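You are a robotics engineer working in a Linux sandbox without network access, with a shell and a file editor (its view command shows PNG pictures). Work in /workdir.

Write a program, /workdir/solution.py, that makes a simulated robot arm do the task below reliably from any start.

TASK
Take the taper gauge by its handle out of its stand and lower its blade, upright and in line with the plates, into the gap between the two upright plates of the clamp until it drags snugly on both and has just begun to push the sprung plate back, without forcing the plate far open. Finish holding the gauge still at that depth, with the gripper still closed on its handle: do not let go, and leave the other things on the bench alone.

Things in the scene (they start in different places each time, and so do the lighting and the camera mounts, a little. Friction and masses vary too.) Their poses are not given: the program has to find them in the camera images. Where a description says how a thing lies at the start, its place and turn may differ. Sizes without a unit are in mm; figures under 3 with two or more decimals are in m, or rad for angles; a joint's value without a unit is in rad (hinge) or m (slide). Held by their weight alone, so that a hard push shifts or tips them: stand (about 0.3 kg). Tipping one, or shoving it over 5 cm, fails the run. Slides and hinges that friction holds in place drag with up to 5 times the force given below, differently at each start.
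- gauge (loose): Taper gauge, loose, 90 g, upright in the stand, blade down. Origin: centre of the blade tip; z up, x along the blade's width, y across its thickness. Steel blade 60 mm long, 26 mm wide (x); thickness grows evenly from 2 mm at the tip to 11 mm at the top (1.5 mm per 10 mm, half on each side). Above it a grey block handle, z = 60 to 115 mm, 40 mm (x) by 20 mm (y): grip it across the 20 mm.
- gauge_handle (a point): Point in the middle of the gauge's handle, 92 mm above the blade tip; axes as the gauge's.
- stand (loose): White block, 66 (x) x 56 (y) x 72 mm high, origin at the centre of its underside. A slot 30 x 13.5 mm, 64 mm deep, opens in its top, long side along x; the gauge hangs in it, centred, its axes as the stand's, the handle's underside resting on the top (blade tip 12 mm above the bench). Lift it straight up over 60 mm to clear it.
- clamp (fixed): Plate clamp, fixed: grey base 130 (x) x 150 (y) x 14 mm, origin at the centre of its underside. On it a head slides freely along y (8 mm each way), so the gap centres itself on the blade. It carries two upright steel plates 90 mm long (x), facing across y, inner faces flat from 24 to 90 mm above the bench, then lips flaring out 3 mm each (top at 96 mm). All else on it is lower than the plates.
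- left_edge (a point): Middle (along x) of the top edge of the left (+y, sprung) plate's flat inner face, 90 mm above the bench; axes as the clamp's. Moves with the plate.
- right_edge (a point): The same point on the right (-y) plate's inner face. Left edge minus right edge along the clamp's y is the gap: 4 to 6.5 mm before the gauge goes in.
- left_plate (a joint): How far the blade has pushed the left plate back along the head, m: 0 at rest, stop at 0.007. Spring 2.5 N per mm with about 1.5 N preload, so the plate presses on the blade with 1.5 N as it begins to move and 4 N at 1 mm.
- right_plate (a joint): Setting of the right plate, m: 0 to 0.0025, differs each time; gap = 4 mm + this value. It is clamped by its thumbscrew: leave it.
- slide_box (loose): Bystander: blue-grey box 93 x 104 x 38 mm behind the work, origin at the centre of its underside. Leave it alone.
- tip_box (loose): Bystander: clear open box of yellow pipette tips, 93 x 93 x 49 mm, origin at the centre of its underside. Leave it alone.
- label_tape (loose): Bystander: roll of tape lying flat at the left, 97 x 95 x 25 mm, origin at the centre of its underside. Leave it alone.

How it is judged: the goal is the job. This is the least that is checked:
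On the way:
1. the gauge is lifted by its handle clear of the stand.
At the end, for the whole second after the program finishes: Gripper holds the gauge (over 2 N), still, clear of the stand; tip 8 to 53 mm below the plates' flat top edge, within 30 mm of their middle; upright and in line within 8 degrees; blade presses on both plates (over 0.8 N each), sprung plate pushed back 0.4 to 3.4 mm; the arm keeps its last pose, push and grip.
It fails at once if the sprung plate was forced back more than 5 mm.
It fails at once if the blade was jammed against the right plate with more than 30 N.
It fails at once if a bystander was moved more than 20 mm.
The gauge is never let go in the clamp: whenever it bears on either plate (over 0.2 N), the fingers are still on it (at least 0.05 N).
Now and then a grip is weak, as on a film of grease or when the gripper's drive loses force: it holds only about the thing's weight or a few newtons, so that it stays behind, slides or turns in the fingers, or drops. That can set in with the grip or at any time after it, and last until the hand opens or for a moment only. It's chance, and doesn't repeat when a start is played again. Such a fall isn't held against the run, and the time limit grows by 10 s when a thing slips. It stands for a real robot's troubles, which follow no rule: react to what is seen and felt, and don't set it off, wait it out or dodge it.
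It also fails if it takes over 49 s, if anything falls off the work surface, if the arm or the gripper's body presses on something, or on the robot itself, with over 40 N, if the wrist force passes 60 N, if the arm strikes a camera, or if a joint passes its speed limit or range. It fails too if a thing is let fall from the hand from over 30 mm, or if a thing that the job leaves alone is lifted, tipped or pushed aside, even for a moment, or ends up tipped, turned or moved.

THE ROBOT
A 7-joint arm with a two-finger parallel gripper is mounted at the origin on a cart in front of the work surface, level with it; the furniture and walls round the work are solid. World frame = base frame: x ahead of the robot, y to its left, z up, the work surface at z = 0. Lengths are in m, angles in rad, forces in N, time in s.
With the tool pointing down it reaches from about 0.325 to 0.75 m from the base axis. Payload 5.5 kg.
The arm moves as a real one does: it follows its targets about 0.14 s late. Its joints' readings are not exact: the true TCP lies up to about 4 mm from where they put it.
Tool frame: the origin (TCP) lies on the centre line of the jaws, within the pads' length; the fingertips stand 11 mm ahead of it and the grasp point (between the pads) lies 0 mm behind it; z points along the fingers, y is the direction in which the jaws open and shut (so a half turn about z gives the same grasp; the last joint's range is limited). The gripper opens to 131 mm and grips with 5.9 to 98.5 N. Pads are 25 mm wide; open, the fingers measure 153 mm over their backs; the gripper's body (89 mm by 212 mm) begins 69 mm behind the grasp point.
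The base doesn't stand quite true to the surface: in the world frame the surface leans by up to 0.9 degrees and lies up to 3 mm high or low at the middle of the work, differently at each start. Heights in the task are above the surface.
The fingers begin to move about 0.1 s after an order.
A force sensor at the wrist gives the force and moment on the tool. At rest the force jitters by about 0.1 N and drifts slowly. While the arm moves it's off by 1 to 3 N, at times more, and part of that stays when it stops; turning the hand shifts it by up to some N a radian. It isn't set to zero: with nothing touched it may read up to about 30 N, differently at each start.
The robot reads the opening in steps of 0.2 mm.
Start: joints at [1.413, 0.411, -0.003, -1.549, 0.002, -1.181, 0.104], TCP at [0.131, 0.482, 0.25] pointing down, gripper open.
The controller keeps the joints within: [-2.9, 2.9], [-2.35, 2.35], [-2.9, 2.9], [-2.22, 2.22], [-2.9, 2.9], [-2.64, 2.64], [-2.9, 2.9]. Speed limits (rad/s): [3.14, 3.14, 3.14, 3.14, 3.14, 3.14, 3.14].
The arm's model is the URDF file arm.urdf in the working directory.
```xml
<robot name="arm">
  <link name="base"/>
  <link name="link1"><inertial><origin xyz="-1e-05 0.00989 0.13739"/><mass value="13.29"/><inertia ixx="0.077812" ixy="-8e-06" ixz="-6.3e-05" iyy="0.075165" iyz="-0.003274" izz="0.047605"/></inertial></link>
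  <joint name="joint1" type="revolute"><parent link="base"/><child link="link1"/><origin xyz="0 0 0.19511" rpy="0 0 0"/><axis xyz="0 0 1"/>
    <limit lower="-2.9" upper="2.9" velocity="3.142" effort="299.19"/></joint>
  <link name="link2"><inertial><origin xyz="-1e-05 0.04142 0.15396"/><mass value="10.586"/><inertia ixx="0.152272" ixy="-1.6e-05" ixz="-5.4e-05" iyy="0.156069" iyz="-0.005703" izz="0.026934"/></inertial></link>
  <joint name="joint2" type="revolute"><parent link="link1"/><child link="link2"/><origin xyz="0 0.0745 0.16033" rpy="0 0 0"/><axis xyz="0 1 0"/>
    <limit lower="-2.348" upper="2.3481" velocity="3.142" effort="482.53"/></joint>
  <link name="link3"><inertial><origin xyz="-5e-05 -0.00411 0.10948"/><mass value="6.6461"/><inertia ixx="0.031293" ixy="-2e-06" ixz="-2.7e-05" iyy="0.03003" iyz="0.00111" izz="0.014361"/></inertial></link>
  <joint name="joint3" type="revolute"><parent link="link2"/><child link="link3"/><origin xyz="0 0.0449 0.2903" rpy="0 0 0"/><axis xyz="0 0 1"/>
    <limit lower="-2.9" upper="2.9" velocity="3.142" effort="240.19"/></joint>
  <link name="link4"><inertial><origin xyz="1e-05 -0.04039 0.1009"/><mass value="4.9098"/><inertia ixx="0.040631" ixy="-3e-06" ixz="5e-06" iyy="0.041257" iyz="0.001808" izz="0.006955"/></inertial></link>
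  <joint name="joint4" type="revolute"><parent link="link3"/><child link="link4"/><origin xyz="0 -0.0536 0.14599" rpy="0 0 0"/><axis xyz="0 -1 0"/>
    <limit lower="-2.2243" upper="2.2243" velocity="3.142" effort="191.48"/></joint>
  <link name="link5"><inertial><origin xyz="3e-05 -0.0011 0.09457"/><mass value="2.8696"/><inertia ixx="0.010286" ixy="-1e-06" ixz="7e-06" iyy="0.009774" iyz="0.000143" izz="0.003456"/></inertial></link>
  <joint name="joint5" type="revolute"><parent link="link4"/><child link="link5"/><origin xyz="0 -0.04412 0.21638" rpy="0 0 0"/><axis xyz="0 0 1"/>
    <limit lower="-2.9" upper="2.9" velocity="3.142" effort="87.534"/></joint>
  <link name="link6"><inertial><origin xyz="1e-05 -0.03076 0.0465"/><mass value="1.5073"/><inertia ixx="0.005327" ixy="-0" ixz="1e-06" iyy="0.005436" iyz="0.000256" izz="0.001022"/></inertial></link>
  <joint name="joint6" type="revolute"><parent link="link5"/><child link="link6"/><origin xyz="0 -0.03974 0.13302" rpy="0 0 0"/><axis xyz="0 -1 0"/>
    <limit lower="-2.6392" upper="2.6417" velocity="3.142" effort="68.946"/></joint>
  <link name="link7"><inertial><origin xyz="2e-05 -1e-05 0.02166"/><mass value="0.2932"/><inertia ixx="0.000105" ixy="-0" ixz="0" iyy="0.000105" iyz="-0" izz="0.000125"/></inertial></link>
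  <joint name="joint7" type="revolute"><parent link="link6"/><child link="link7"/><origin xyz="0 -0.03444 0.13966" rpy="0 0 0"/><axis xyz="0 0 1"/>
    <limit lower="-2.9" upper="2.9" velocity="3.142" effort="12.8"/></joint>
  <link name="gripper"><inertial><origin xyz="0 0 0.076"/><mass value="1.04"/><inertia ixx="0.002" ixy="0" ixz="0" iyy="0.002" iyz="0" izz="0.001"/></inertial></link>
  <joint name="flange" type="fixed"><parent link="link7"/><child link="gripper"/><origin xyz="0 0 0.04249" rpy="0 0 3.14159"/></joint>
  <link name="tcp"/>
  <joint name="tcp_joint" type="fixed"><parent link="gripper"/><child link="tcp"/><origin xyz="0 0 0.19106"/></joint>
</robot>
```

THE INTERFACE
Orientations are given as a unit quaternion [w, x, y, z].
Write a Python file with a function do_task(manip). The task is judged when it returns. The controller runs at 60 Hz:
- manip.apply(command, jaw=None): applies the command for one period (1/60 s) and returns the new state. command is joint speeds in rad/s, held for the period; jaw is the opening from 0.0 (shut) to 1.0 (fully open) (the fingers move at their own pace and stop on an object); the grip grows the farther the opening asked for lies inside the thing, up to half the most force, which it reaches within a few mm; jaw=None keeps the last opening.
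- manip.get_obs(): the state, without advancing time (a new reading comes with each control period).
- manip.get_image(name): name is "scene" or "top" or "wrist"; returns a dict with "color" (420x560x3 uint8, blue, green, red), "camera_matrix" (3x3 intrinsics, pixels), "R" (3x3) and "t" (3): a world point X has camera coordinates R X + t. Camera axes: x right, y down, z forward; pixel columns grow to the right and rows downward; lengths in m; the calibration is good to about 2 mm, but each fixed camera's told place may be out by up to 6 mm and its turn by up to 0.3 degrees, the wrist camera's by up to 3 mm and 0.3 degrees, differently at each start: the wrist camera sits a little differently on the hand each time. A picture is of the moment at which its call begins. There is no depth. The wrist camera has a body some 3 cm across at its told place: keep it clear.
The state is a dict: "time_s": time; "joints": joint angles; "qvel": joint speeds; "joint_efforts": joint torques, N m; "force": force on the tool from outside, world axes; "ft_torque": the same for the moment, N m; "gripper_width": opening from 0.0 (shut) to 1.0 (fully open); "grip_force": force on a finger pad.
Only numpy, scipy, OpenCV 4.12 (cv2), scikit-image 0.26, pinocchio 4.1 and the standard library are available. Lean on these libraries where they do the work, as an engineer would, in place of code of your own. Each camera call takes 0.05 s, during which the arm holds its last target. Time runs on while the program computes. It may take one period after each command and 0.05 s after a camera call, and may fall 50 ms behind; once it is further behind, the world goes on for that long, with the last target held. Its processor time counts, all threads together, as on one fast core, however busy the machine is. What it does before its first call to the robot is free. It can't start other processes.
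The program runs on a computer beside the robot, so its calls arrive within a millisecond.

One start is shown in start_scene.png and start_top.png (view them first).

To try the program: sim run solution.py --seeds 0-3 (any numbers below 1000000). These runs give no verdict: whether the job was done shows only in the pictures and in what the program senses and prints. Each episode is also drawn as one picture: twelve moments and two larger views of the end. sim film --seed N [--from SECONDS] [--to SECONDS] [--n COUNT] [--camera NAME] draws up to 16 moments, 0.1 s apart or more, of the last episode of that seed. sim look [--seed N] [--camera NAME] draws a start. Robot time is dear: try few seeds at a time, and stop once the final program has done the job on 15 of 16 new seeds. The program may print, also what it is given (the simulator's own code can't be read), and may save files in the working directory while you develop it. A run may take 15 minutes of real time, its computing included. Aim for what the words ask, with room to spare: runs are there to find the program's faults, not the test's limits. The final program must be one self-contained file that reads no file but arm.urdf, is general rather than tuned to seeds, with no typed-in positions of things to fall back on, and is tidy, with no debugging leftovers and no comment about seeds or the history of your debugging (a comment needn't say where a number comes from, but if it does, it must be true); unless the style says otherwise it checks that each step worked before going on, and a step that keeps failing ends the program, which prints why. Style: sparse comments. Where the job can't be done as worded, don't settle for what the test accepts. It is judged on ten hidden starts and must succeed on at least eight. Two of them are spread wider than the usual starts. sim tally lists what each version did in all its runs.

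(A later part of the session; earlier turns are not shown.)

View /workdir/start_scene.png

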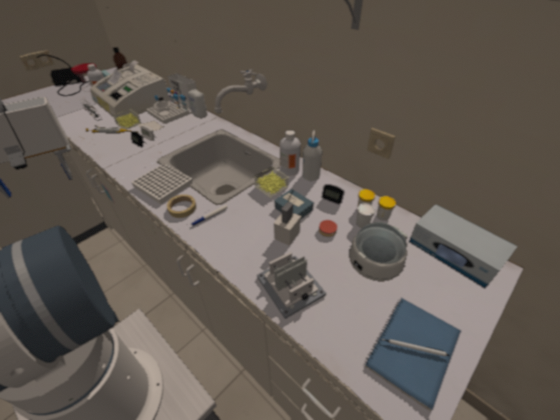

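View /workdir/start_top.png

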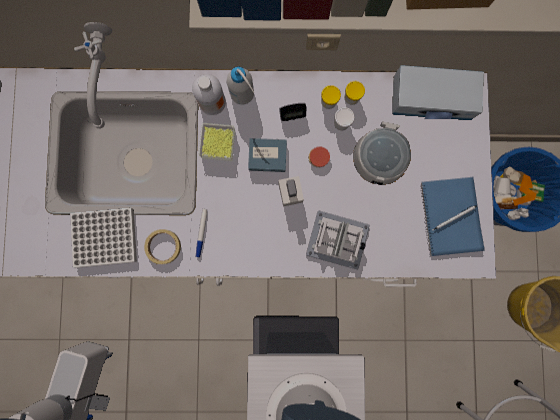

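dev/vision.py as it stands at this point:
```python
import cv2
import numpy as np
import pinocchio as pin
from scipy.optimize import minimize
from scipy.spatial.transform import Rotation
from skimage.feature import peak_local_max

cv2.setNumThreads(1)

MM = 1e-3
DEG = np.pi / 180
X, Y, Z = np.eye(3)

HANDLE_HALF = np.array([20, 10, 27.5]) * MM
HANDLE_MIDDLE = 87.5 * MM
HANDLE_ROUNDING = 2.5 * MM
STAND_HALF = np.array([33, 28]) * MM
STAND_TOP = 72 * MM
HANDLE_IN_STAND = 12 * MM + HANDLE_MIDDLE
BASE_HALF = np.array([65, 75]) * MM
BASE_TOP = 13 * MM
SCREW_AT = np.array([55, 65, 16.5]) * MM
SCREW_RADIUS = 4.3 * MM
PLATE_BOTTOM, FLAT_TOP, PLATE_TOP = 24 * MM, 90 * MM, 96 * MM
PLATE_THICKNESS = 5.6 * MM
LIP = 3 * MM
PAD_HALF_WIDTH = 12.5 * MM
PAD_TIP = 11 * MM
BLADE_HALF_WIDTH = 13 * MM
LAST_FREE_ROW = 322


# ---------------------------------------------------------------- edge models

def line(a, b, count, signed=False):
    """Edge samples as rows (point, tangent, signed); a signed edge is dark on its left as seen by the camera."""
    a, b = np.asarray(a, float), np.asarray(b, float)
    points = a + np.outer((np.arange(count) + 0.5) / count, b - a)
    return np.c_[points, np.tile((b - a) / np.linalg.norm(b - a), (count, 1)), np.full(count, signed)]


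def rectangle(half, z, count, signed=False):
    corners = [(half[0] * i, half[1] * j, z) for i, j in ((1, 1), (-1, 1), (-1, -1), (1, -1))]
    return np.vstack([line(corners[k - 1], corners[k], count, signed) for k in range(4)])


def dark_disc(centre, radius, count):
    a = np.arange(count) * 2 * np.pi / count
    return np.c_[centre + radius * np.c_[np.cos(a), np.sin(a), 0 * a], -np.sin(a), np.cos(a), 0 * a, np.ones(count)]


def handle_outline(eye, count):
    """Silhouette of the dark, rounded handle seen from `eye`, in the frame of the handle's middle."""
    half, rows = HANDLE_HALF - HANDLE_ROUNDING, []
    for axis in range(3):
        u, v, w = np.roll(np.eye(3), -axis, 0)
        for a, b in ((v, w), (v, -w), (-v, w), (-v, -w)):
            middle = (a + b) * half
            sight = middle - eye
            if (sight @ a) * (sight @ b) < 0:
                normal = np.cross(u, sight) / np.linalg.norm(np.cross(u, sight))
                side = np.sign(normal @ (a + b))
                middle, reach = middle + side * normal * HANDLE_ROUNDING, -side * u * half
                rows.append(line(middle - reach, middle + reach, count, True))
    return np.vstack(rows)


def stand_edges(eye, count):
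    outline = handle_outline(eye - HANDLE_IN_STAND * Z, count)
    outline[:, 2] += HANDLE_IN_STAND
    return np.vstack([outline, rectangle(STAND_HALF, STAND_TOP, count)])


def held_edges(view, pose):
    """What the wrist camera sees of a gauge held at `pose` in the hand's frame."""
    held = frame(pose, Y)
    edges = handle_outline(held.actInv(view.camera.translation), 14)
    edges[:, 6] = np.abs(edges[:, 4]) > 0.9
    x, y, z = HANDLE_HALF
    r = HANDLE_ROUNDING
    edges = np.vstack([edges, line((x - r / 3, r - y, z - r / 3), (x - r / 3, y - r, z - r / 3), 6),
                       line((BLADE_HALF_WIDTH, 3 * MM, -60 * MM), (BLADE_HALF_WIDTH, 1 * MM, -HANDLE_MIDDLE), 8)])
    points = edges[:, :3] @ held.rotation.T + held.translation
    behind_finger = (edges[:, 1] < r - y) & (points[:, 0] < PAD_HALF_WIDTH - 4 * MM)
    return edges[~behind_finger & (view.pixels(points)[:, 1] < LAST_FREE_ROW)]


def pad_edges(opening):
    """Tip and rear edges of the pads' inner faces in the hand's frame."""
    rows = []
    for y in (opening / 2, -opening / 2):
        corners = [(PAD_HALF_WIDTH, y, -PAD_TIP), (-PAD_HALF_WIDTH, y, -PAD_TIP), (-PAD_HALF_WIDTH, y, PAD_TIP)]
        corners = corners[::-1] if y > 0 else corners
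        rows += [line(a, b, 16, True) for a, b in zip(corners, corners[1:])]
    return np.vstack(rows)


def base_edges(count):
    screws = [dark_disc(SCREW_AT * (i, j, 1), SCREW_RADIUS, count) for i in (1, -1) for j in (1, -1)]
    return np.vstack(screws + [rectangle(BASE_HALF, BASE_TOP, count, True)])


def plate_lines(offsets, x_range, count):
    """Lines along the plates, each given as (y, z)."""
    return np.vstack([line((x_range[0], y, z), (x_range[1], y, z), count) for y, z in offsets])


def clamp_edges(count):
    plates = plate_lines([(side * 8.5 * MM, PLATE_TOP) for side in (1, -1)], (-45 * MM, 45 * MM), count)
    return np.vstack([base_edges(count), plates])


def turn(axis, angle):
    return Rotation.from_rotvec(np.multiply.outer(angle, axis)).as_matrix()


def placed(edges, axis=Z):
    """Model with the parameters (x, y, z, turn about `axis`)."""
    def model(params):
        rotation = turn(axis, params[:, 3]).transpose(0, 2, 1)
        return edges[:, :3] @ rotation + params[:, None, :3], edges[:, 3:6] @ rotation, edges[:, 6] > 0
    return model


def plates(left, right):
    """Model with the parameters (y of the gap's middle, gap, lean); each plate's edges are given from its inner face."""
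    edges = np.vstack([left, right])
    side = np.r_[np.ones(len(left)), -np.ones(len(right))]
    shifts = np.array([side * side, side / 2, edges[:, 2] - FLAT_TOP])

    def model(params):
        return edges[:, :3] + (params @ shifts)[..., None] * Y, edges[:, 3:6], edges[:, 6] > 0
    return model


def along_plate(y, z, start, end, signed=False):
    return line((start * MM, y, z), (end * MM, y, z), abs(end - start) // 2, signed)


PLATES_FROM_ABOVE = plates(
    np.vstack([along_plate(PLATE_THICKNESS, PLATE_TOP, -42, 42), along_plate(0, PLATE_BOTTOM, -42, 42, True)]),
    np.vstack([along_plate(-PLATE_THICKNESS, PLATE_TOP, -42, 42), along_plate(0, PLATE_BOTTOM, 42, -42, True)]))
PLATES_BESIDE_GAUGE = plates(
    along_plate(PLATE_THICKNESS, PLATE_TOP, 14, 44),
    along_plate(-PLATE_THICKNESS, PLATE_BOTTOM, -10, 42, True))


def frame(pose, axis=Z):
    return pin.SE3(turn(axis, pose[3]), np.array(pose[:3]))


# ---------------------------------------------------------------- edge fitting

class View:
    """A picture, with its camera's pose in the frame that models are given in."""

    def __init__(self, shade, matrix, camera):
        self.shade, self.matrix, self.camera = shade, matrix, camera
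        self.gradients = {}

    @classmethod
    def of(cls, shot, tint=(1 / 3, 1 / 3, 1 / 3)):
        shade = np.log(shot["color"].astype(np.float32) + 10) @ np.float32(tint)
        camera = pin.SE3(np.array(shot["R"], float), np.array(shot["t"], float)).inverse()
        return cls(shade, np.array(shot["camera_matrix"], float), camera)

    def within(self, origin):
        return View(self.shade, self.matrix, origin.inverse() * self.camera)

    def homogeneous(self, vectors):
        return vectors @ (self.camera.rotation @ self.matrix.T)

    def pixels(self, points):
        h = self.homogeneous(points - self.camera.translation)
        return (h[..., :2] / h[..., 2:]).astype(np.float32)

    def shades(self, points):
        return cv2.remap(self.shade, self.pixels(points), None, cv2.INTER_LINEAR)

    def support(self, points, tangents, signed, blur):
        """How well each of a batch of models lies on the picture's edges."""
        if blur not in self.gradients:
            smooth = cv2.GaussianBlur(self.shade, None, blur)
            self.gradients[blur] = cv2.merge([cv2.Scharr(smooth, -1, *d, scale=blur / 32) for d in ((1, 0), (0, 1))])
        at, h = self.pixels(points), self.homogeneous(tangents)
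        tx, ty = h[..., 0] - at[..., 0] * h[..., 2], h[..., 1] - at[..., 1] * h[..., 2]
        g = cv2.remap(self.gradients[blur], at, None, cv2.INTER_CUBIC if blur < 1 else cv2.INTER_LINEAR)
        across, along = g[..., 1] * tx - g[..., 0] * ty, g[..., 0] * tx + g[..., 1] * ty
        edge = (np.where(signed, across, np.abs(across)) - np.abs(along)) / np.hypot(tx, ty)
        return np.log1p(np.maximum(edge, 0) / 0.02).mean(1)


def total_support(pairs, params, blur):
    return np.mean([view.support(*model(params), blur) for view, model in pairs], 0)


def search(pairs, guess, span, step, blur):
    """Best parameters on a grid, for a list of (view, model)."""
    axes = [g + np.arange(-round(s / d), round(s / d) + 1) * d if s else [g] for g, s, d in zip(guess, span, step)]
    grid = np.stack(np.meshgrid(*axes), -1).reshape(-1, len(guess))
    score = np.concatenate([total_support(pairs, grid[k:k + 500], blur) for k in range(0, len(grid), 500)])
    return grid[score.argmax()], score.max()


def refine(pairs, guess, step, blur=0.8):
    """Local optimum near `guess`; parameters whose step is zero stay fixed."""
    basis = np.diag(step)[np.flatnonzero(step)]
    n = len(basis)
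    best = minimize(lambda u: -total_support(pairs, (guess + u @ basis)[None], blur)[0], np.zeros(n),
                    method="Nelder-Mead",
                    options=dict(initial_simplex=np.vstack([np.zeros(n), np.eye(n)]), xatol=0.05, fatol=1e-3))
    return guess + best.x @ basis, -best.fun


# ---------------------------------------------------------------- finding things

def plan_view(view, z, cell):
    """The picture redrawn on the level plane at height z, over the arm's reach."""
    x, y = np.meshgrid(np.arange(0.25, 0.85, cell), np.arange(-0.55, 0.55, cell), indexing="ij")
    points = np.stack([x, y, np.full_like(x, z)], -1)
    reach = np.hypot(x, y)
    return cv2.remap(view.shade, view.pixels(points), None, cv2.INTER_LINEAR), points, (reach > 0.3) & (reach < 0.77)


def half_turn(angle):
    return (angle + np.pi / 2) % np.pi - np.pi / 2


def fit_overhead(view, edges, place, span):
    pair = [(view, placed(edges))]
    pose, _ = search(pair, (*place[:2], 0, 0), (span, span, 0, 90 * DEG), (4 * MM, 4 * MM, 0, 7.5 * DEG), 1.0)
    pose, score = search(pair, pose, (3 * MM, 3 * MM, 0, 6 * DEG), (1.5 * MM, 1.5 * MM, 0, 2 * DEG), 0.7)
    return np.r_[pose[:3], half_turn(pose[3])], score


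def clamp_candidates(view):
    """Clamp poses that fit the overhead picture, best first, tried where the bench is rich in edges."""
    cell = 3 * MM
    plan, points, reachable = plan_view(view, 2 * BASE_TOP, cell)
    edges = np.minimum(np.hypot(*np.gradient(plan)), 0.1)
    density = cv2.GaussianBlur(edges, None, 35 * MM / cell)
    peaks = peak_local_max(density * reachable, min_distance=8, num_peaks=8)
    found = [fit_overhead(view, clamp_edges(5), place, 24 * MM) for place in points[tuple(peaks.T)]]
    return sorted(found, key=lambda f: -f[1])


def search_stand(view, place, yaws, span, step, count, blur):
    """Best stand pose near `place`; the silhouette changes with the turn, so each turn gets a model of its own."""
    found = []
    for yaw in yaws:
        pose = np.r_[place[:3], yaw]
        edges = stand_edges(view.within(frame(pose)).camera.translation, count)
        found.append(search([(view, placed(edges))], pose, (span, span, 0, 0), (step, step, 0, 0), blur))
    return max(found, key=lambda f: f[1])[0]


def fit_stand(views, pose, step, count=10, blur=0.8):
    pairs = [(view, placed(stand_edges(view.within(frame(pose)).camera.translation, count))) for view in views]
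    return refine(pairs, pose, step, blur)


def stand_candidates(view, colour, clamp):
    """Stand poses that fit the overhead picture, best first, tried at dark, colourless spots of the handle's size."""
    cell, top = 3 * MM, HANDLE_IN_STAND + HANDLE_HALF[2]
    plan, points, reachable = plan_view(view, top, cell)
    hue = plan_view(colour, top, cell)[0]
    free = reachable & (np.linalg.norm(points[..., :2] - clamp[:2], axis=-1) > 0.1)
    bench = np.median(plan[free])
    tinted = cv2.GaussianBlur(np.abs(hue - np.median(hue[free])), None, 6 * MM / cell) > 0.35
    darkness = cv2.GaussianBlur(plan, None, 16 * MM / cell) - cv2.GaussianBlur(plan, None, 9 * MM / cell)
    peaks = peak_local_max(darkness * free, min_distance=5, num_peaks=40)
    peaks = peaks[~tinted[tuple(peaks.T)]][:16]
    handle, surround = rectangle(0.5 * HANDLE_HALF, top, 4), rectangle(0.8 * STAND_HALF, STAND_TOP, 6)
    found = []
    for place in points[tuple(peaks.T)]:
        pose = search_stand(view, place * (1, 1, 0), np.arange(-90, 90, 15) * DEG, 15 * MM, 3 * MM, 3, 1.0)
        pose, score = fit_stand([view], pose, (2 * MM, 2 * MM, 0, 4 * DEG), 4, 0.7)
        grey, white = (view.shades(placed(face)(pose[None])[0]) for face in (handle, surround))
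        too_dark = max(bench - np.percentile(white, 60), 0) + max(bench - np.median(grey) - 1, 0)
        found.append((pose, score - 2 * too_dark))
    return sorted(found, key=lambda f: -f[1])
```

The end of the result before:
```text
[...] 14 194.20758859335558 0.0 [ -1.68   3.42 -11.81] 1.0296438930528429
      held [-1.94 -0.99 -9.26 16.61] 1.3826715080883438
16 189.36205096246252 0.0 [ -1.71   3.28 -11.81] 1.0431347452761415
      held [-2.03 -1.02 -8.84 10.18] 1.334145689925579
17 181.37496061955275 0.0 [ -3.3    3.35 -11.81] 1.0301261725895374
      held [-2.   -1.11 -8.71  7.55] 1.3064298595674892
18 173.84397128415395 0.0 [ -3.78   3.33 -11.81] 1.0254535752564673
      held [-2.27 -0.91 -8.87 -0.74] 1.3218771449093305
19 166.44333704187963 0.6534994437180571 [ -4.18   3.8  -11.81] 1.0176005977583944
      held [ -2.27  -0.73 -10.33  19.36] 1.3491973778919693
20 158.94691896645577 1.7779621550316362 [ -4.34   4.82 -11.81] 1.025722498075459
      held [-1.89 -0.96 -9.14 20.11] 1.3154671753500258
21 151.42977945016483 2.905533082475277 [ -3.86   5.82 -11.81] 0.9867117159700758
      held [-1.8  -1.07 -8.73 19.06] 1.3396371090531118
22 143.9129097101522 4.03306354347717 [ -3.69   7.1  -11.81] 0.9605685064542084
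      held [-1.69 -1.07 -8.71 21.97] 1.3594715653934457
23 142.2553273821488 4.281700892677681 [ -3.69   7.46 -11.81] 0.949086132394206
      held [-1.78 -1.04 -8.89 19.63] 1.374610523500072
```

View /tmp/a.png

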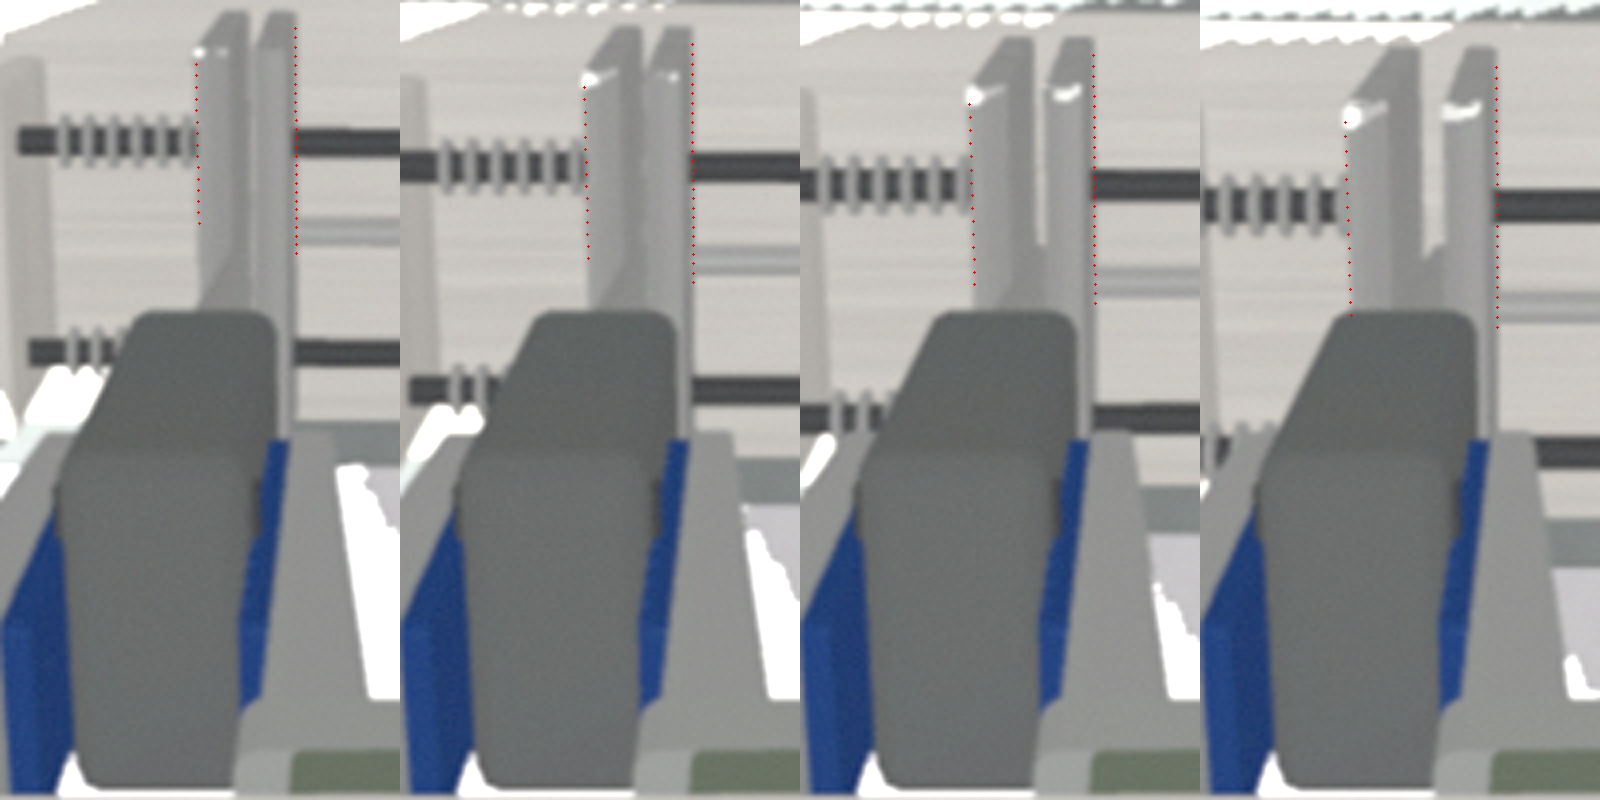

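```bash
cd /workdir; cat > dev/control.py <<'E'


# ---------------------------------------------------------------- the robot

class Failure(Exception):
    pass


class Slip(Exception):
    pass


def shifted(pose, x=0.0, y=0.0, z=0.0):
    return pose * pin.SE3(np.eye(3), np.array([x, y, z], float))


class Robot:
    """Poses are those of the hand: the tool frame turned over, so that z is up when the fingers point down."""

    def __init__(self, manip):
        self.model = pin.buildModelFromUrdf("arm.urdf")
        self.data = self.model.createData()
        self.tcp = self.model.getFrameId("tcp")
        self.manip, self.obs, self.jaw = manip, manip.get_obs(), 1.0
        self.target = np.array(self.obs["joints"])
        self.recent = deque([self.target] * LAG_STEPS, LAG_STEPS)
        self.trim = np.zeros(7)
        self.forces = deque([np.array(self.obs["force"])], 6)
        self.camera_error = np.zeros(3)

    def forward(self, joints):
        pin.framesForwardKinematics(self.model, self.data, joints)
        return self.data.oMf[self.tcp] * TURNED_OVER

    def inverse(self, pose, joints):
        for _ in range(40):
            now = self.forward(joints)
            error = np.r_[pose.translation - now.translation, pin.log3(pose.rotation @ now.rotation.T)]
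            if np.abs(error).max() < 1e-5:
                return joints
            jacobian = pin.computeFrameJacobian(self.model, self.data, joints, self.tcp, pin.LOCAL_WORLD_ALIGNED)
            jacobian[:, 2] = 0
            change = jacobian.T @ np.linalg.solve(jacobian @ jacobian.T + 1e-5 * np.eye(6), error)
            joints = np.clip(joints + change * min(1, 0.3 / np.abs(change).max()), -JOINT_RANGE, JOINT_RANGE)
        raise Failure(f"cannot reach {pose.translation.round(3)}")

    @property
    def pose(self):
        return self.forward(np.array(self.obs["joints"]))

    @property
    def aim(self):
        return self.forward(self.target)

    @property
    def force(self):
        return np.mean(self.forces, 0)

    @property
    def opening(self):
        return self.obs["gripper_width"] * FULL_OPENING

    def step(self, target=None, trim=True):
        """One control period. In slow motion an integrator takes out the joints' steady lag behind their targets."""
        target = self.target if target is None else target
        correction = np.zeros(7)
        if trim and np.abs(target - self.recent[0]).max() < 0.008:
            correction = np.clip(self.trim + 3 * DT * (self.recent[0] - self.obs["joints"]), -0.03, 0.03) - self.trim
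        self.obs = self.manip.apply((target - self.target + correction) / DT, self.jaw)
        self.target, self.trim = target, self.trim + correction
        self.recent.append(target)
        self.forces.append(np.array(self.obs["force"]))

    def wait(self, seconds, trim=True):
        for _ in range(round(seconds / DT)):
            self.step(trim=trim)

    def settle(self, tolerance=0.6 * MM):
        self.wait(0.2)
        for _ in range(45):
            if np.linalg.norm(self.pose.translation - self.aim.translation) < tolerance:
                break
            self.step()

    def move(self, goal, acceleration=1.5, straight=True, force_limit=15.0):
        """Smooth move; returns False if it was cut short by a contact."""
        start, first, resting = self.aim, self.target, self.force
        last = self.inverse(goal, first)
        distance = np.linalg.norm(goal.translation - start.translation)
        duration = max(0.25, np.sqrt(5.8 * distance / acceleration), np.sqrt(1.5 * np.abs(last - first).max()),
                       np.abs(last - first).max())
        for u in np.linspace(0, 1, int(duration / DT) + 1)[1:]:
            u = u ** 3 * (10 - 15 * u + 6 * u * u)
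            if straight:
                self.step(self.inverse(pin.SE3.Interpolate(start, goal, u), self.target))
            else:
                self.step(first + u * (last - first))
            if np.linalg.norm(self.force - resting) > force_limit:
                self.step(self.target + np.clip(self.recent[-2] - self.target, -0.02, 0.02))
                return False
        return True

    def go(self, goal, **how):
        if not self.move(goal, **how):
            raise Failure("the hand met an obstacle")

    def creep(self, dz, speed):
        """One period of slow vertical motion after another; yields after each."""
        steps = max(1, round(abs(dz) / speed / DT))
        for _ in range(steps):
            goal = self.aim
            goal.translation[2] += dz / steps
            self.step(self.inverse(goal, self.target))
            yield

    def look(self, tint=GREY):
        """A wrist picture, and the hand's pose as it was taken."""
        self.obs = self.manip.get_obs()
        hand, view = self.pose, View.of(self.manip.get_image("wrist"), tint)
        view.camera.translation += hand.rotation @ self.camera_error
        return view, hand

    def centre_camera(self):
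        """Corrects the wrist camera's told place sideways, from where it sees the two pads."""
        view, hand = self.look(RED_OVER_BLUE)
        pairs = [(view.within(hand), placed(pad_edges(self.opening)))]
        offset, _ = search(pairs, np.zeros(4), (5 * MM, 5 * MM, 6 * MM, 0), (MM, MM, 2 * MM, 0), 1.2)
        offset, score = refine(pairs, offset, (MM, MM, MM, 0))
        print("DBG pads", offset * 1e3, score)
        if score > 1.5:
            self.camera_error = -offset[1] * Y


# ---------------------------------------------------------------- the job

def push_from_drag(samples):
    """The sprung plate's travel, from where the blade's drag set in; rows are (depth, upward force, side force)."""
    depth, drag, side = np.array(samples).T
    one_sided = np.abs(side - side[:10].mean()) / 2
    past = depth - np.arange(depth[0] + 3 * MM, depth.max() + 4 * MM, 0.25 * MM)[:, None]
    pressure = np.clip(past / MM, 0, 1) * (PRELOAD + SPRING * TAPER * past) + one_sided
    centred = pressure - pressure.mean(1, keepdims=True)
    gain = centred @ drag / (centred ** 2).sum(1)
    best = np.argmax(gain * np.abs(centred @ drag))
    felt = gain[best] * (pressure[best, -1] - one_sided[-1])
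    return TAPER * past[best, -1] if felt > 0.5 else 0.0


class Job:
    def __init__(self, manip):
        self.robot = Robot(manip)
        self.overhead = manip.get_image("top")

    def view_from(self, pose, back, height, **how):
        """A wrist picture with the camera over the centre line of the thing at `pose`."""
        robot = self.robot
        self.robot.go(shifted(frame(pose), -back, -self.camera_side, height), **how)
        robot.wait(0.25)
        return robot.look()[0]

    def survey_clamp(self, candidates):
        for pose, _ in candidates[:2]:
            pairs = [(self.view_from(pose, 30 * MM, SURVEY_HEIGHT, straight=False), placed(base_edges(8)))]
            pose, _ = search(pairs, pose, (18 * MM, 18 * MM, 0, 4 * DEG), (2 * MM, 2 * MM, 0, 2 * DEG), 1.5)
            pose, score = refine(pairs, pose, (MM, MM, 3 * MM, DEG))
            print("DBG clamp1", pose * 1e3, score)
            if score < 0.9:
                continue
            pose, (middle, _, _), _ = self.fit_clamp(pairs[0][0], pose)
            over_gap = np.r_[frame(pose).act(middle * Y), pose[3]]
            pose, self.plates, score = self.fit_clamp(self.view_from(over_gap, 10 * MM, CLOSE_HEIGHT), pose)
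            if score > 0.5:
                self.clamp = frame(pose)
                return pose
        raise Failure("the clamp was not found")

    @staticmethod
    def fit_clamp(view, pose):
        pose, s = refine([(view, placed(base_edges(12)))], pose, (MM, MM, 2 * MM, DEG))
        pairs = [(view.within(frame(pose)), PLATES_FROM_ABOVE)]
        gap, _ = search(pairs, (0, 5.25 * MM, 0), (9 * MM, 1.5 * MM, DEG), (0.5 * MM, 0.5 * MM, 0.5 * DEG), 0.8)
        gap, score = refine(pairs, gap, (0.3 * MM, 0.3 * MM, 0.3 * DEG), 0.7)
        print("DBG clamp", pose * 1e3, s, gap * 1e3, score)
        return pose, gap, score

    def survey_stand(self, pose):
        """The stand's pose if it stands near `pose` with the gauge in it, else None."""
        self.robot.jaw = APPROACH_OPENING / FULL_OPENING
        far = self.view_from(pose, 40 * MM, SURVEY_HEIGHT, straight=False)
        pose = search_stand(far, pose, pose[3] + np.arange(-15, 16, 5) * DEG, 20 * MM, 2 * MM, 6, 1.5)
        pose, score = fit_stand([far], pose, (MM, MM, 3 * MM, DEG))
        print("DBG stand1", pose * 1e3, score)
        if score < 1.0:
            return None
        self.robot.go(shifted(frame(pose), z=CLOSE_HEIGHT))
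        self.robot.settle(MM)
        pose, score = fit_stand([far, self.robot.look()[0]], pose, (MM, MM, 2 * MM, DEG))
        print("DBG stand2", pose * 1e3, score)
        return pose if score > 1.0 else None

    def fit_held(self, view, guess, span):
        pairs = [(view, placed(held_edges(view, guess), Y))]
        pose, _ = search(pairs, guess, span, (1.5 * MM, MM, 1.5 * MM, 2.5 * DEG), 1.2)
        return refine([(view, placed(held_edges(view, pose), Y))], pose, (MM, MM if span[1] else 0, MM, DEG))

    def grasp(self, handle):
        robot = self.robot
        robot.go(shifted(handle, z=GRASP_ABOVE_MIDDLE), acceleration=0.8, force_limit=8)
        robot.settle()
        self.empty_force = robot.force
        robot.jaw = 0.0
        for _ in range(90):
            robot.step()
            if robot.obs["grip_force"] > FIRM_GRIP:
                break
        robot.wait(0.15)
        view, hand = robot.look()
        expected = np.r_[hand.actInv(handle.translation), 0]
        self.held, score = self.fit_held(view.within(hand), expected, (1.5 * MM, 2 * MM, 3 * MM, 0))
        self.seen = self.gripped = self.held
        print("DBG grasp", expected * 1e3, self.held * 1e3, score, robot.opening, robot.obs["grip_force"])
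        self.held = np.r_[expected[0], self.held[1], expected[2], 0]

    def check_grip(self):
        robot = self.robot
        view, hand = robot.look()
        self.seen, score = self.fit_held(view.within(hand), self.seen, (3 * MM, 0, 6 * MM, 2.5 * DEG))
        print("DBG grip %.2f" % robot.obs["time_s"], (self.seen - self.gripped) * 1e3, round(score, 2),
              round(robot.opening * 1e3, 1), round(robot.obs["grip_force"], 1), robot.force - self.empty_force)
        return view, hand

    def hand_for(self, tip):
        return shifted(tip, z=HANDLE_MIDDLE) * frame(self.held, Y).inverse()

    def tip(self, hand):
        return shifted(hand * frame(self.held, Y), z=-HANDLE_MIDDLE)

    def lift(self):
        robot, start = self.robot, self.robot.aim
        for height in (20 * MM, CARRY_HEIGHT - 12 * MM):
            robot.go(shifted(start, z=height), acceleration=0.8)
            robot.wait(0.2)
            self.check_grip()

    def measure_plates(self, view, guess, span):
        pairs = [(view.within(self.clamp), PLATES_BESIDE_GAUGE)]
        fit, _ = search(pairs, guess, (span, 1.2 * MM, 0), (0.4 * MM, 0.4 * MM, 0), 0.8)
        return refine(pairs, fit, (0.3 * MM, 0.3 * MM, 0), 0.7)

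    def insert(self):
        robot = self.robot
        middle, gap, _ = self.plates
        entry = shifted(self.clamp, y=middle, z=FLAT_TOP)
        robot.go(self.hand_for(shifted(entry, z=CARRY_HEIGHT - FLAT_TOP)), acceleration=0.8, straight=False)
        robot.settle(MM)
        view, hand = self.check_grip()
        plates_now, score = self.measure_plates(view, self.plates, 2 * MM)
        print("DBG hover", plates_now * 1e3, score)
        robot.go(self.hand_for(shifted(entry, z=10 * MM)), acceleration=0.5)
        robot.settle(0.4 * MM)
        samples, rest_gaps = [], []
        zero = robot.force
        for _ in robot.creep(-12 * MM, 0.015):
            pass
        while True:
            for _ in robot.creep(-2 * MM, 0.01):
                samples.append((-entry.actInv(self.tip(robot.pose).translation)[2],
                                *(robot.obs["force"] - zero) @ np.c_[Z, entry.rotation[:, 1]]))
            view, hand = self.check_grip()
            depth = samples[-1][0]
            plates_now, score = self.measure_plates(view, plates_now, 1.2 * MM)
            if depth < 9 * MM:
                rest_gaps.append(plates_now[1])
            pushes = np.array([TIP_THICKNESS + TAPER * depth - gap, plates_now[1] - np.median(rest_gaps),
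                               push_from_drag(samples)])
            print("DBG   depth %.1f" % (depth * 1e3), pushes * 1e3, plates_now * 1e3, round(score, 2),
                  np.mean(samples[-10:], 0)[1:])
            if np.median(pushes) > WANTED_PUSH - 0.3 * MM or depth > 45 * MM or np.linalg.norm(robot.force - zero) > 12:
                break
        robot.wait(0.5, trim=False)
        view, hand = self.check_grip()
        plates_now, score = self.measure_plates(view, plates_now, 1.2 * MM)
        print("DBG end", 1e3 * (plates_now[1] - np.median(rest_gaps)), robot.force - zero,
              entry.actInv(self.tip(robot.pose).translation) * 1e3)

    def run(self):
        robot = self.robot
        robot.centre_camera()
        view, hand = robot.look()
        self.camera_side = hand.actInv(view.camera.translation)[1]
        overhead = View.of(self.overhead)
        clamp = self.survey_clamp(clamp_candidates(overhead))
        for pose, _ in stand_candidates(overhead, View.of(self.overhead, RED_OVER_BLUE), clamp)[:4]:
            self.stand = self.survey_stand(np.r_[pose[:2], clamp[2], half_turn(pose[3])])
            if self.stand is not None:
                break
        else:
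            raise Failure("the gauge was not found")
        self.grasp(shifted(frame(self.stand), z=HANDLE_IN_STAND))
        self.lift()
        self.insert()


def do_task(manip):
    try:
        Job(manip).run()
    except Failure as reason:
        print(f"Stopped: {reason}")
E
python3 - <<'E'
s=open('/workdir/dev/vision.py').read()
s=s.replace("import cv2\n","from collections import deque\n\nimport cv2\n",1)
s=s.replace("tint=(1 / 3, 1 / 3, 1 / 3)","tint=GREY")
s=s.replace("LAST_FREE_ROW = 322\n","""LAST_FREE_ROW = 322
GREY, RED_OVER_BLUE = (1 / 3, 1 / 3, 1 / 3), (-1, 0, 1)
TIP_THICKNESS, TAPER = 2 * MM, 0.15
PRELOAD, SPRING = 1.5, 2.5 / MM

DT, LAG_STEPS = 1 / 60, 8
JOINT_RANGE = np.array([2.9, 2.35, 2.9, 2.22, 2.9, 2.64, 2.9]) - 0.08
TURNED_OVER = pin.SE3(np.diag([1.0, -1.0, -1.0]), np.zeros(3))
FULL_OPENING = 131 * MM

SURVEY_HEIGHT, CLOSE_HEIGHT = 215 * MM, 160 * MM
CARRY_HEIGHT = 120 * MM
APPROACH_OPENING = 60 * MM
GRASP_ABOVE_MIDDLE = 2 * MM
FIRM_GRIP = 30.0
WANTED_PUSH = 1.4 * MM
""")
open('/workdir/dev/vision.py','w').write(s)
E
cat > dev/rec.py <<'E'


_do_task = do_task
def do_task(manip):
    import pickle
    np.set_printoptions(precision=2, suppress=True, linewidth=200)
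    class Rec:
        log, shots = [], []
        def get_obs(s): return manip.get_obs()
        def apply(s, c, jaw=None):
            o = manip.apply(c, jaw); s.log.append(o); return o
        def get_image(s, n):
            o = manip.get_obs(); c = manip.get_image(n); s.shots.append(dict(c, name=n, obs=o)); return c
    r = Rec()
    try: _do_task(r)
    finally:
        import glob
        k = len(glob.glob('data/run_*'))
        name = 'data/run_%03d_%d.pkl' % (k, abs(r.log[0]['force'][0]) * 1000)
        print(name); pickle.dump((r.shots, r.log), open(name, 'wb'))
E
cat dev/vision.py dev/control.py dev/rec.py > dev/try.py; sim run dev/try.py --seeds 1-3
```

```text
seed 1: ran (20.06 s, 0.42 s of it while the program computed)
  peaks (forces smoothed over 0.04 s; joint_speed as a share of its limit): {'wrist_N': 2.65, 'joint_speed': 0.54}
  printed:
    DBG pads [-0.64  1.44  1.55  0.  ] 2.2327174765496633
    DBG clamp1 [504.63 -85.69  -2.59 314.76] 1.487467055190949
    DBG clamp [504.51 -85.68  -2.46 312.8 ] 1.5194094059855168 [-0.82  3.29 30.32] 1.0531519117306123
    DBG clamp [504.58 -86.02  -1.61 315.29] 1.3200182217055134 [ -1.7    5.78 -10.99] 0.9960658763527099
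    DBG stand1 [ 550.26  186.58   -5.95 -349.68] 1.2830732942675536
    DBG stand2 [ 550.7   186.6    -3.14 -348.65] 1.4016778764342823
    DBG grasp [ 1.07 -0.72 -2.64  0.  ] [ 0.99  0.34 -3.44 30.68] 1.859127200914741 0.019886819221967965 49.07297372817993
    DBG grip 8.49 [  0.34   0.    -0.16 -13.48] 1.69 19.9 49.1 [ 0.22  0.37 -0.98]
    DBG grip 9.53 [ 0.1   0.    0.32 -8.31] 1.58 19.9 49.1 [ 0.12  0.15 -1.28]
    DBG grip 11.44 [ 0.32  0.    0.49 -5.85] 1.43 19.9 49.1 [ 1.14 -0.44 -1.15]
    DBG hover [ -1.63   5.96 -10.99] 1.4329682030780977
    DBG grip 13.91 [ 0.35  0.    0.6  -5.74] 1.44 19.9 49.1 [ 1.17 -0.38 -1.38]
    DBG   depth 3.6 [-3.23  0.    0.  ] [ -1.68   5.84 -10.99] 1.39 [-0.41 -0.14]
    DBG grip 14.16 [ 0.2   0.    0.4  -4.92] 1.43 19.9 49.1 [ 1.06 -0.32 -0.82]
    DBG   depth 5.3 [-2.98 -0.01  0.12] [ -1.7    5.82 -10.99] 1.41 [-0.04  0.01]
    DBG grip 14.41 [ 0.11  0.    0.56 -7.4 ] 1.4 19.9 49.1 [ 0.77 -0.34 -0.81]
    DBG   depth 7.0 [-2.72  0.14  0.  ] [ -1.73   5.98 -10.99] 1.42 [0.06 0.04]
    DBG grip 14.66 [ 0.16  0.    0.72 -8.23] 1.4 19.9 49.1 [ 1.08  0.01 -0.99]
    DBG   depth 8.8 [-2.45  0.02  0.  ] [ -1.72   5.89 -10.99] 1.43 [-0.19  0.3 ]
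    DBG grip 14.91 [ 0.35  0.    0.63 -2.61] 1.34 19.9 49.1 [ 1.02 -0.27 -0.76]
    DBG   depth 10.6 [-2.19  0.06  0.  ] [ -1.91   5.92 -10.99] 1.41 [-0.01 -0.01]
    DBG grip 15.16 [ 0.31  0.    0.44 -3.8 ] 1.34 19.9 49.1 [ 0.87 -0.5  -0.79]
    DBG   depth 12.5 [-1.89  0.05  0.  ] [ -2.05   5.91 -10.99] 1.4 [ 0.04 -0.1 ]
    DBG grip 15.41 [ 0.29  0.    0.67 -3.67] 1.36 19.9 49.1 [ 1.15 -0.51 -1.09]
    DBG   depth 14.4 [-1.61 -0.02  0.  ] [ -2.02   5.84 -10.99] 1.4 [-0.3  0. ]
    DBG grip 15.66 [0.39 0.   0.52 0.72] 1.36 19.9 49.1 [ 0.77 -0.45 -1.17]
    DBG   depth 16.4 [-1.32  0.09  0.  ] [ -2.1    5.95 -10.99] 1.39 [-0.24  0.  ]
    DBG grip 15.91 [0.33 0.   0.38 1.35] 1.36 19.9 49.1 [ 0.78 -0.38 -1.15]
    DBG   depth 18.4 [-1.02  0.07  0.  ] [ -2.08   5.93 -10.99] 1.37 [-0.36  0.1 ]
    DBG grip 16.16 [ 0.29  0.    0.49 -5.98] 1.38 19.9 49.1 [ 0.72 -0.6  -1.13]
    DBG   depth 20.6 [-0.68  0.06  0.  ] [ -2.07   5.93 -10.99] 1.4 [-0.26 -0.19]
    DBG grip 16.41 [ 0.23  0.    0.48 -7.94] 1.37 19.9 49.1 [ 0.97 -0.38 -0.89]
    DBG   depth 22.6 [-0.38  0.08  0.  ] [ -1.74   5.94 -10.99] 1.41 [-0.03  0.04]
    DBG grip 16.66 [ 0.15  0.    0.69 -8.01] 1.34 19.9 49.1 [ 0.89 -0.25 -0.88]
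    DBG   depth 24.7 [-0.08  0.05  0.  ] [ -2.12   5.91 -10.99] 1.39 [-0.15  0.07]
    DBG grip 16.91 [ 0.15  0.   -0.04 -3.8 ] 1.36 19.9 49.1 [ 1.05 -0.46 -1.08]
    DBG   depth 26.8 [0.24 0.11 0.  ] [ -1.79   5.98 -10.99] 1.38 [-0.16 -0.09]
    DBG grip 17.16 [ 0.19  0.    0.17 -4.32] 1.39 19.9 49.1 [ 0.82 -0.25 -0.09]
    DBG   depth 28.7 [0.53 0.23 0.26] [ -1.7    6.1  -10.99] 1.39 [0.61 0.03]
    DBG grip 17.41 [ 0.28  0.    0.76 -5.48] 1.34 19.9 49.1 [ 1.26 -0.17 -0.19]
    DBG   depth 30.6 [0.81 0.41 0.53] [ -2.56   6.28 -10.99] 1.39 [0.8  0.06]
    DBG grip 17.66 [0.31 0.   0.6  1.95] 1.35 19.9 49.1 [ 0.82 -0.06  0.7 ]
    DBG   depth 32.5 [1.11 0.77 0.83] [ -3.09   6.63 -10.99] 1.38 [1.47 0.36]
    DBG grip 17.91 [0.3  0.   0.62 2.66] 1.34 19.9 49.1 [ 0.81 -0.21  1.23]
    DBG   depth 34.5 [1.41 0.99 1.09] [ -2.15   6.85 -10.99] 1.41 [1.97 0.22]
    DBG grip 18.16 [ 0.23  0.    0.69 -2.19] 1.32 19.9 49.1 [ 0.92 -0.05  1.68]
    DBG   depth 36.4 [1.69 1.29 1.37] [ -2.33   7.15 -10.99] 1.36 [2.43 0.34]
    DBG grip 18.71 [0.27 0.   0.57 0.37] 1.34 19.9 49.1 [ 1.36 -0.07  1.98]
    DBG end 1.408801078796388 [0.29 0.25 2.87] [ -0.27  -0.8  -37.64]
    data/run_001_1414.pkl
seed 2: ran (20.04 s, 0.31 s of it while the program computed)
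  peaks (forces smoothed over 0.04 s; joint_speed as a share of its limit): {'wrist_N': 2.98, 'joint_speed': 0.42}
  printed:
    DBG pads [-1.63 -1.04  0.62  0.  ] 2.5252271617152067
    DBG clamp1 [ 523.43  152.92   -2.8  -288.09] 1.6899706097307923
    DBG clamp [ 523.32  152.93   -3.03 -288.92] 1.654876007398055 [-1.53  5.23 -9.04] 1.380523233242288
    DBG clamp [ 523.49  152.95   -2.46 -290.09] 1.4136661156228818 [ -1.82   5.91 -14.38] 1.390757200785707
    DBG stand1 [ 451.22 -215.38   -8.37 -544.32] 1.7724436973365658
    DBG stand2 [ 451.43 -215.17   -7.28 -557.22] 1.6825252599783171
    DBG grasp [ 0.95  0.92 -1.48  0.  ] [-0.93  1.02 -6.93  7.11] 1.789414449337659 0.019886819221967965 48.8877467578277
    DBG grip 8.56 [ 0.03  0.   -0.41 -8.88] 1.66 19.9 48.9 [ 0.39 -0.14 -1.01]
    DBG grip 9.59 [ 0.06  0.    0.65 -5.54] 2.02 19.9 48.9 [-0.   -0.36 -1.45]
    DBG grip 11.68 [-0.22  0.    0.02 -9.68] 1.75 19.9 48.9 [ 0.2  -0.27 -1.32]
    DBG hover [ -3.04   3.08 -14.38] 1.812031598013685
    DBG grip 14.14 [-0.19  0.   -0.18 -8.51] 1.57 19.9 48.9 [ 0.52 -0.17 -1.15]
    DBG   depth 3.6 [-3.37  0.    0.  ] [ -3.6    3.69 -14.38] 1.44 [-0.17 -0.12]
    DBG grip 14.39 [-0.08  0.   -0.14 -5.79] 1.58 19.9 48.9 [ 0.42  0.03 -1.29]
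    DBG   depth 5.0 [-3.16  1.04  0.  ] [ -2.35   5.77 -14.38] 1.59 [-0.27  0.11]
    DBG grip 14.64 [-0.01  0.   -0.01 -3.72] 1.57 19.9 48.9 [ 0.12  0.22 -0.97]
    DBG   depth 6.8 [-2.9   0.06  0.  ] [ -2.34   5.82 -14.38] 1.54 [-0.08  0.07]
    DBG grip 14.89 [-0.04  0.    0.09 -8.06] 1.58 19.9 48.9 [ 0.17  0.01 -1.23]
    DBG   depth 8.6 [-2.62 -0.01  0.  ] [ -2.4    5.74 -14.38] 1.53 [-0.15  0.  ]
    DBG grip 15.14 [ 0.01  0.    0.2  -7.06] 1.6 19.9 48.9 [-0.09  0.07 -0.83]
    DBG   depth 10.7 [-2.31  0.05  0.  ] [ -2.37   5.8  -14.38] 1.55 [ 0.08 -0.09]
    DBG grip 15.39 [-0.04  0.   -0.09 -4.78] 1.57 19.9 48.9 [ 0.13  0.12 -0.89]
    DBG   depth 12.8 [-1.99 -0.06  0.  ] [ -1.95   5.69 -14.38] 1.58 [0.01 0.05]
    DBG grip 15.64 [-0.1   0.    0.03 -6.44] 1.59 19.9 48.9 [ 0.1   0.   -0.78]
    DBG   depth 14.8 [-1.69 -0.23  0.  ] [ -2.     5.52 -14.38] 1.59 [ 0.17 -0.01]
    DBG grip 15.89 [ 0.05  0.   -0.02 -2.66] 1.57 19.9 48.9 [ 0.16  0.14 -0.89]
    DBG   depth 16.8 [-1.39 -0.22  0.  ] [ -1.95   5.54 -14.38] 1.6 [0.1  0.14]
    DBG grip 16.14 [-0.02  0.    0.15 -1.25] 1.55 19.9 48.9 [ 0.01  0.09 -0.92]
    DBG   depth 18.7 [-1.11 -0.25  0.  ] [ -1.95   5.5  -14.38] 1.58 [ 0.09 -0.06]
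    DBG grip 16.39 [ 0.03  0.    0.2  -0.7 ] 1.54 19.9 48.9 [ 0.5   0.01 -0.87]
    DBG   depth 20.6 [-0.82 -0.38  0.  ] [ -2.15   5.38 -14.38] 1.61 [0.04 0.08]
    DBG grip 16.64 [-0.01  0.    0.12  1.02] 1.53 19.9 48.9 [ 0.3   0.02 -1.06]
    DBG   depth 22.4 [-0.56 -0.34  0.  ] [ -2.89   5.41 -14.38] 1.62 [-0.07 -0.02]
    DBG grip 16.89 [0.01 0.   0.08 0.1 ] 1.53 19.9 48.9 [ 0.1  -0.14 -0.94]
    DBG   depth 24.4 [-0.26 -0.37  0.  ] [ -3.     5.39 -14.38] 1.6 [ 0.02 -0.12]
    DBG grip 17.14 [-0.05  0.   -0.16 -0.06] 1.51 19.9 48.9 [ 0.23  0.24 -0.44]
    DBG   depth 26.3 [ 0.03 -0.55  0.17] [ -3.18   5.2  -14.38] 1.51 [0.37 0.23]
    DBG grip 17.39 [-0.04  0.    0.26 -5.81] 1.52 19.9 48.9 [0.27 0.44 0.19]
    DBG   depth 28.3 [ 0.34 -0.39  0.48] [ -3.18   5.37 -14.38] 1.48 [1.1  0.45]
    DBG grip 17.64 [-0.09  0.    0.13 -2.17] 1.5 19.9 48.9 [0.41 0.19 0.62]
    DBG   depth 30.5 [ 0.67 -0.11  0.8 ] [ -2.89   5.64 -14.38] 1.46 [1.39 0.18]
    DBG grip 17.89 [0.08 0.   0.23 0.91] 1.49 19.9 48.9 [0.29 0.08 0.96]
    DBG   depth 32.8 [1.   0.37 1.14] [ -2.3    6.13 -14.38] 1.48 [ 1.74 -0.1 ]
    DBG grip 18.14 [ 0.02  0.    0.3  -2.51] 1.48 19.9 48.9 [0.32 0.12 1.38]
    DBG   depth 34.8 [1.31 0.52 1.41] [ -2.12   6.28 -14.38] 1.48 [2.34 0.02]
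    DBG grip 18.69 [-0.01  0.    0.05  0.02] 1.48 19.9 48.9 [0.26 0.16 1.88]
    DBG end 0.6888027191162124 [-0.21  0.27  2.9 ] [ -0.39   0.58 -36.14]
    data/run_002_119.pkl
seed 3: ran (18.04 s, 0.51 s of it while the program computed)
  peaks (forces smoothed over 0.04 s; joint_speed as a share of its limit): {'wrist_N': 2.33, 'joint_speed': 0.44}
  printed:
    DBG pads [ 0.78 -0.65  2.61  0.  ] 2.476803540333317
    DBG clamp1 [493.22 143.33  -6.01 189.44] 1.7095695672351456
    DBG clamp [493.25 143.36  -5.6  188.66] 1.7383765634579522 [ -0.99   4.87 -10.35] 1.0884130592087895
    DBG clamp [493.42 143.12  -5.03 188.55] 1.441624805613371 [-1.04  4.88 -7.01] 1.1733293563868687
    DBG stand1 [ 416.06 -147.89   -7.29 -617.2 ] 1.4443746505778332
    DBG stand2 [ 416.25 -148.     -6.41 -645.61] 1.3732721226105264
    DBG grasp [ 0.51  0.89 -2.8   0.  ] [-1.99  1.19 -9.45 -3.3 ] 1.4756260663995087 0.019886819221967965 48.99482309818268
    DBG grip 7.92 [ 0.04  0.   -0.14 -4.57] 1.39 19.9 49.0 [-0.27 -0.3  -0.6 ]
    DBG grip 8.96 [ -0.1    0.     0.51 -20.05] 1.53 19.9 49.0 [-0.03 -0.17 -1.18]
    DBG grip 10.68 [ -0.19   0.     0.67 -25.55] 1.21 19.9 49.0 [ 0.08  0.11 -1.24]
    DBG hover [-0.89  4.18 -7.01] 0.9118676663628853
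    DBG grip 13.14 [ -0.24   0.     0.45 -20.48] 1.21 19.9 49.0 [ 0.03  0.11 -1.01]
    DBG   depth 4.1 [-2.26  0.    0.  ] [-1.09  4.24 -7.01] 0.89 [0.   0.01]
    DBG grip 13.39 [ -0.14   0.     0.42 -19.57] 1.23 19.9 49.0 [ 0.19 -0.25 -0.63]
    DBG   depth 5.5 [-2.05 -0.02  0.  ] [-0.27  4.2  -7.01] 0.87 [ 0.22 -0.36]
    DBG grip 13.64 [ -0.09   0.     0.53 -17.62] 1.22 19.9 49.0 [ 0.21 -0.24 -1.26]
    DBG   depth 7.2 [-1.8   0.03  0.  ] [ 0.34  4.27 -7.01] 0.9 [-0.21 -0.32]
    DBG grip 13.89 [ 0.21  0.    0.35 -4.12] 1.2 19.9 49.0 [ 0.03 -0.23 -0.83]
    DBG   depth 8.7 [-1.57  0.14  0.  ] [-0.58  4.39 -7.01] 0.87 [ 0.3 -0.3]
    DBG grip 14.14 [ 0.15  0.    0.32 -2.81] 1.17 19.9 49.0 [-0.43  0.49 -0.77]
    DBG   depth 10.6 [-1.29 -0.    0.  ] [-0.62  4.25 -7.01] 0.87 [0.21 0.38]
    DBG grip 14.39 [ 0.15  0.    0.39 -4.87] 1.17 19.9 49.0 [ 0.18  0.36 -0.92]
    DBG   depth 12.6 [-0.99  0.22  0.  ] [-1.79  4.48 -7.01] 0.87 [-0.    0.26]
    DBG grip 14.64 [ 0.16  0.    0.74 -9.05] 1.17 19.9 49.0 [-0.12  0.38 -0.9 ]
    DBG   depth 14.5 [-0.7  -0.01  0.  ] [-2.29  4.25 -7.01] 0.86 [0.07 0.4 ]
    DBG grip 14.89 [ -0.06   0.     0.72 -19.16] 1.17 19.9 49.0 [-0.14  0.39 -0.78]
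    DBG   depth 16.4 [-0.42  0.06  0.  ] [-3.09  4.32 -7.01] 0.88 [0.19 0.45]
    DBG grip 15.14 [ -0.03   0.     0.45 -13.86] 1.18 19.9 49.0 [-0.01 -0.07 -0.13]
    DBG   depth 18.4 [-0.12  0.19  0.15] [-2.68  4.45 -7.01] 0.85 [0.54 0.04]
    DBG grip 15.39 [ 0.18  0.    0.43 -1.24] 1.18 19.9 49.0 [0.24 0.11 0.39]
    DBG   depth 20.6 [0.21 0.43 0.48] [-1.05  4.68 -7.01] 0.88 [ 1.36 -0.01]
    DBG grip 15.64 [ 0.17  0.    0.48 -1.77] 1.18 19.9 49.0 [0.34 0.   0.62]
    DBG   depth 22.6 [0.52 0.82 0.78] [-0.27  5.08 -7.01] 0.88 [ 1.55 -0.17]
    DBG grip 15.89 [ 0.16  0.    0.37 -0.56] 1.17 19.9 49.0 [0.27 0.03 1.01]
    DBG   depth 24.6 [0.82 1.21 1.08] [-0.23  5.47 -7.01] 0.87 [ 1.96 -0.07]
    DBG grip 16.14 [ 0.12  0.   -0.2   6.51] 1.18 19.9 49.0 [-0.03 -0.14  1.14]
    DBG   depth 26.8 [1.14 1.64 1.44] [ 0.54  5.9  -7.01] 0.86 [ 2.14 -0.31]
    DBG grip 16.69 [ 0.09  0.    0.19 -2.05] 1.17 19.9 49.0 [0.2  0.35 0.96]
    DBG end 1.6543019294738786 [0.07 0.25 1.99] [ -0.26   1.16 -28.11]
    data/run_000_4506.pkl
seed 1 drawn, picture: /workdir/pics/film_7_1.png
seed 2 drawn, picture: /workdir/pics/film_7_2.png
seed 3 drawn, picture: /workdir/pics/film_7_3.png
3 run
```

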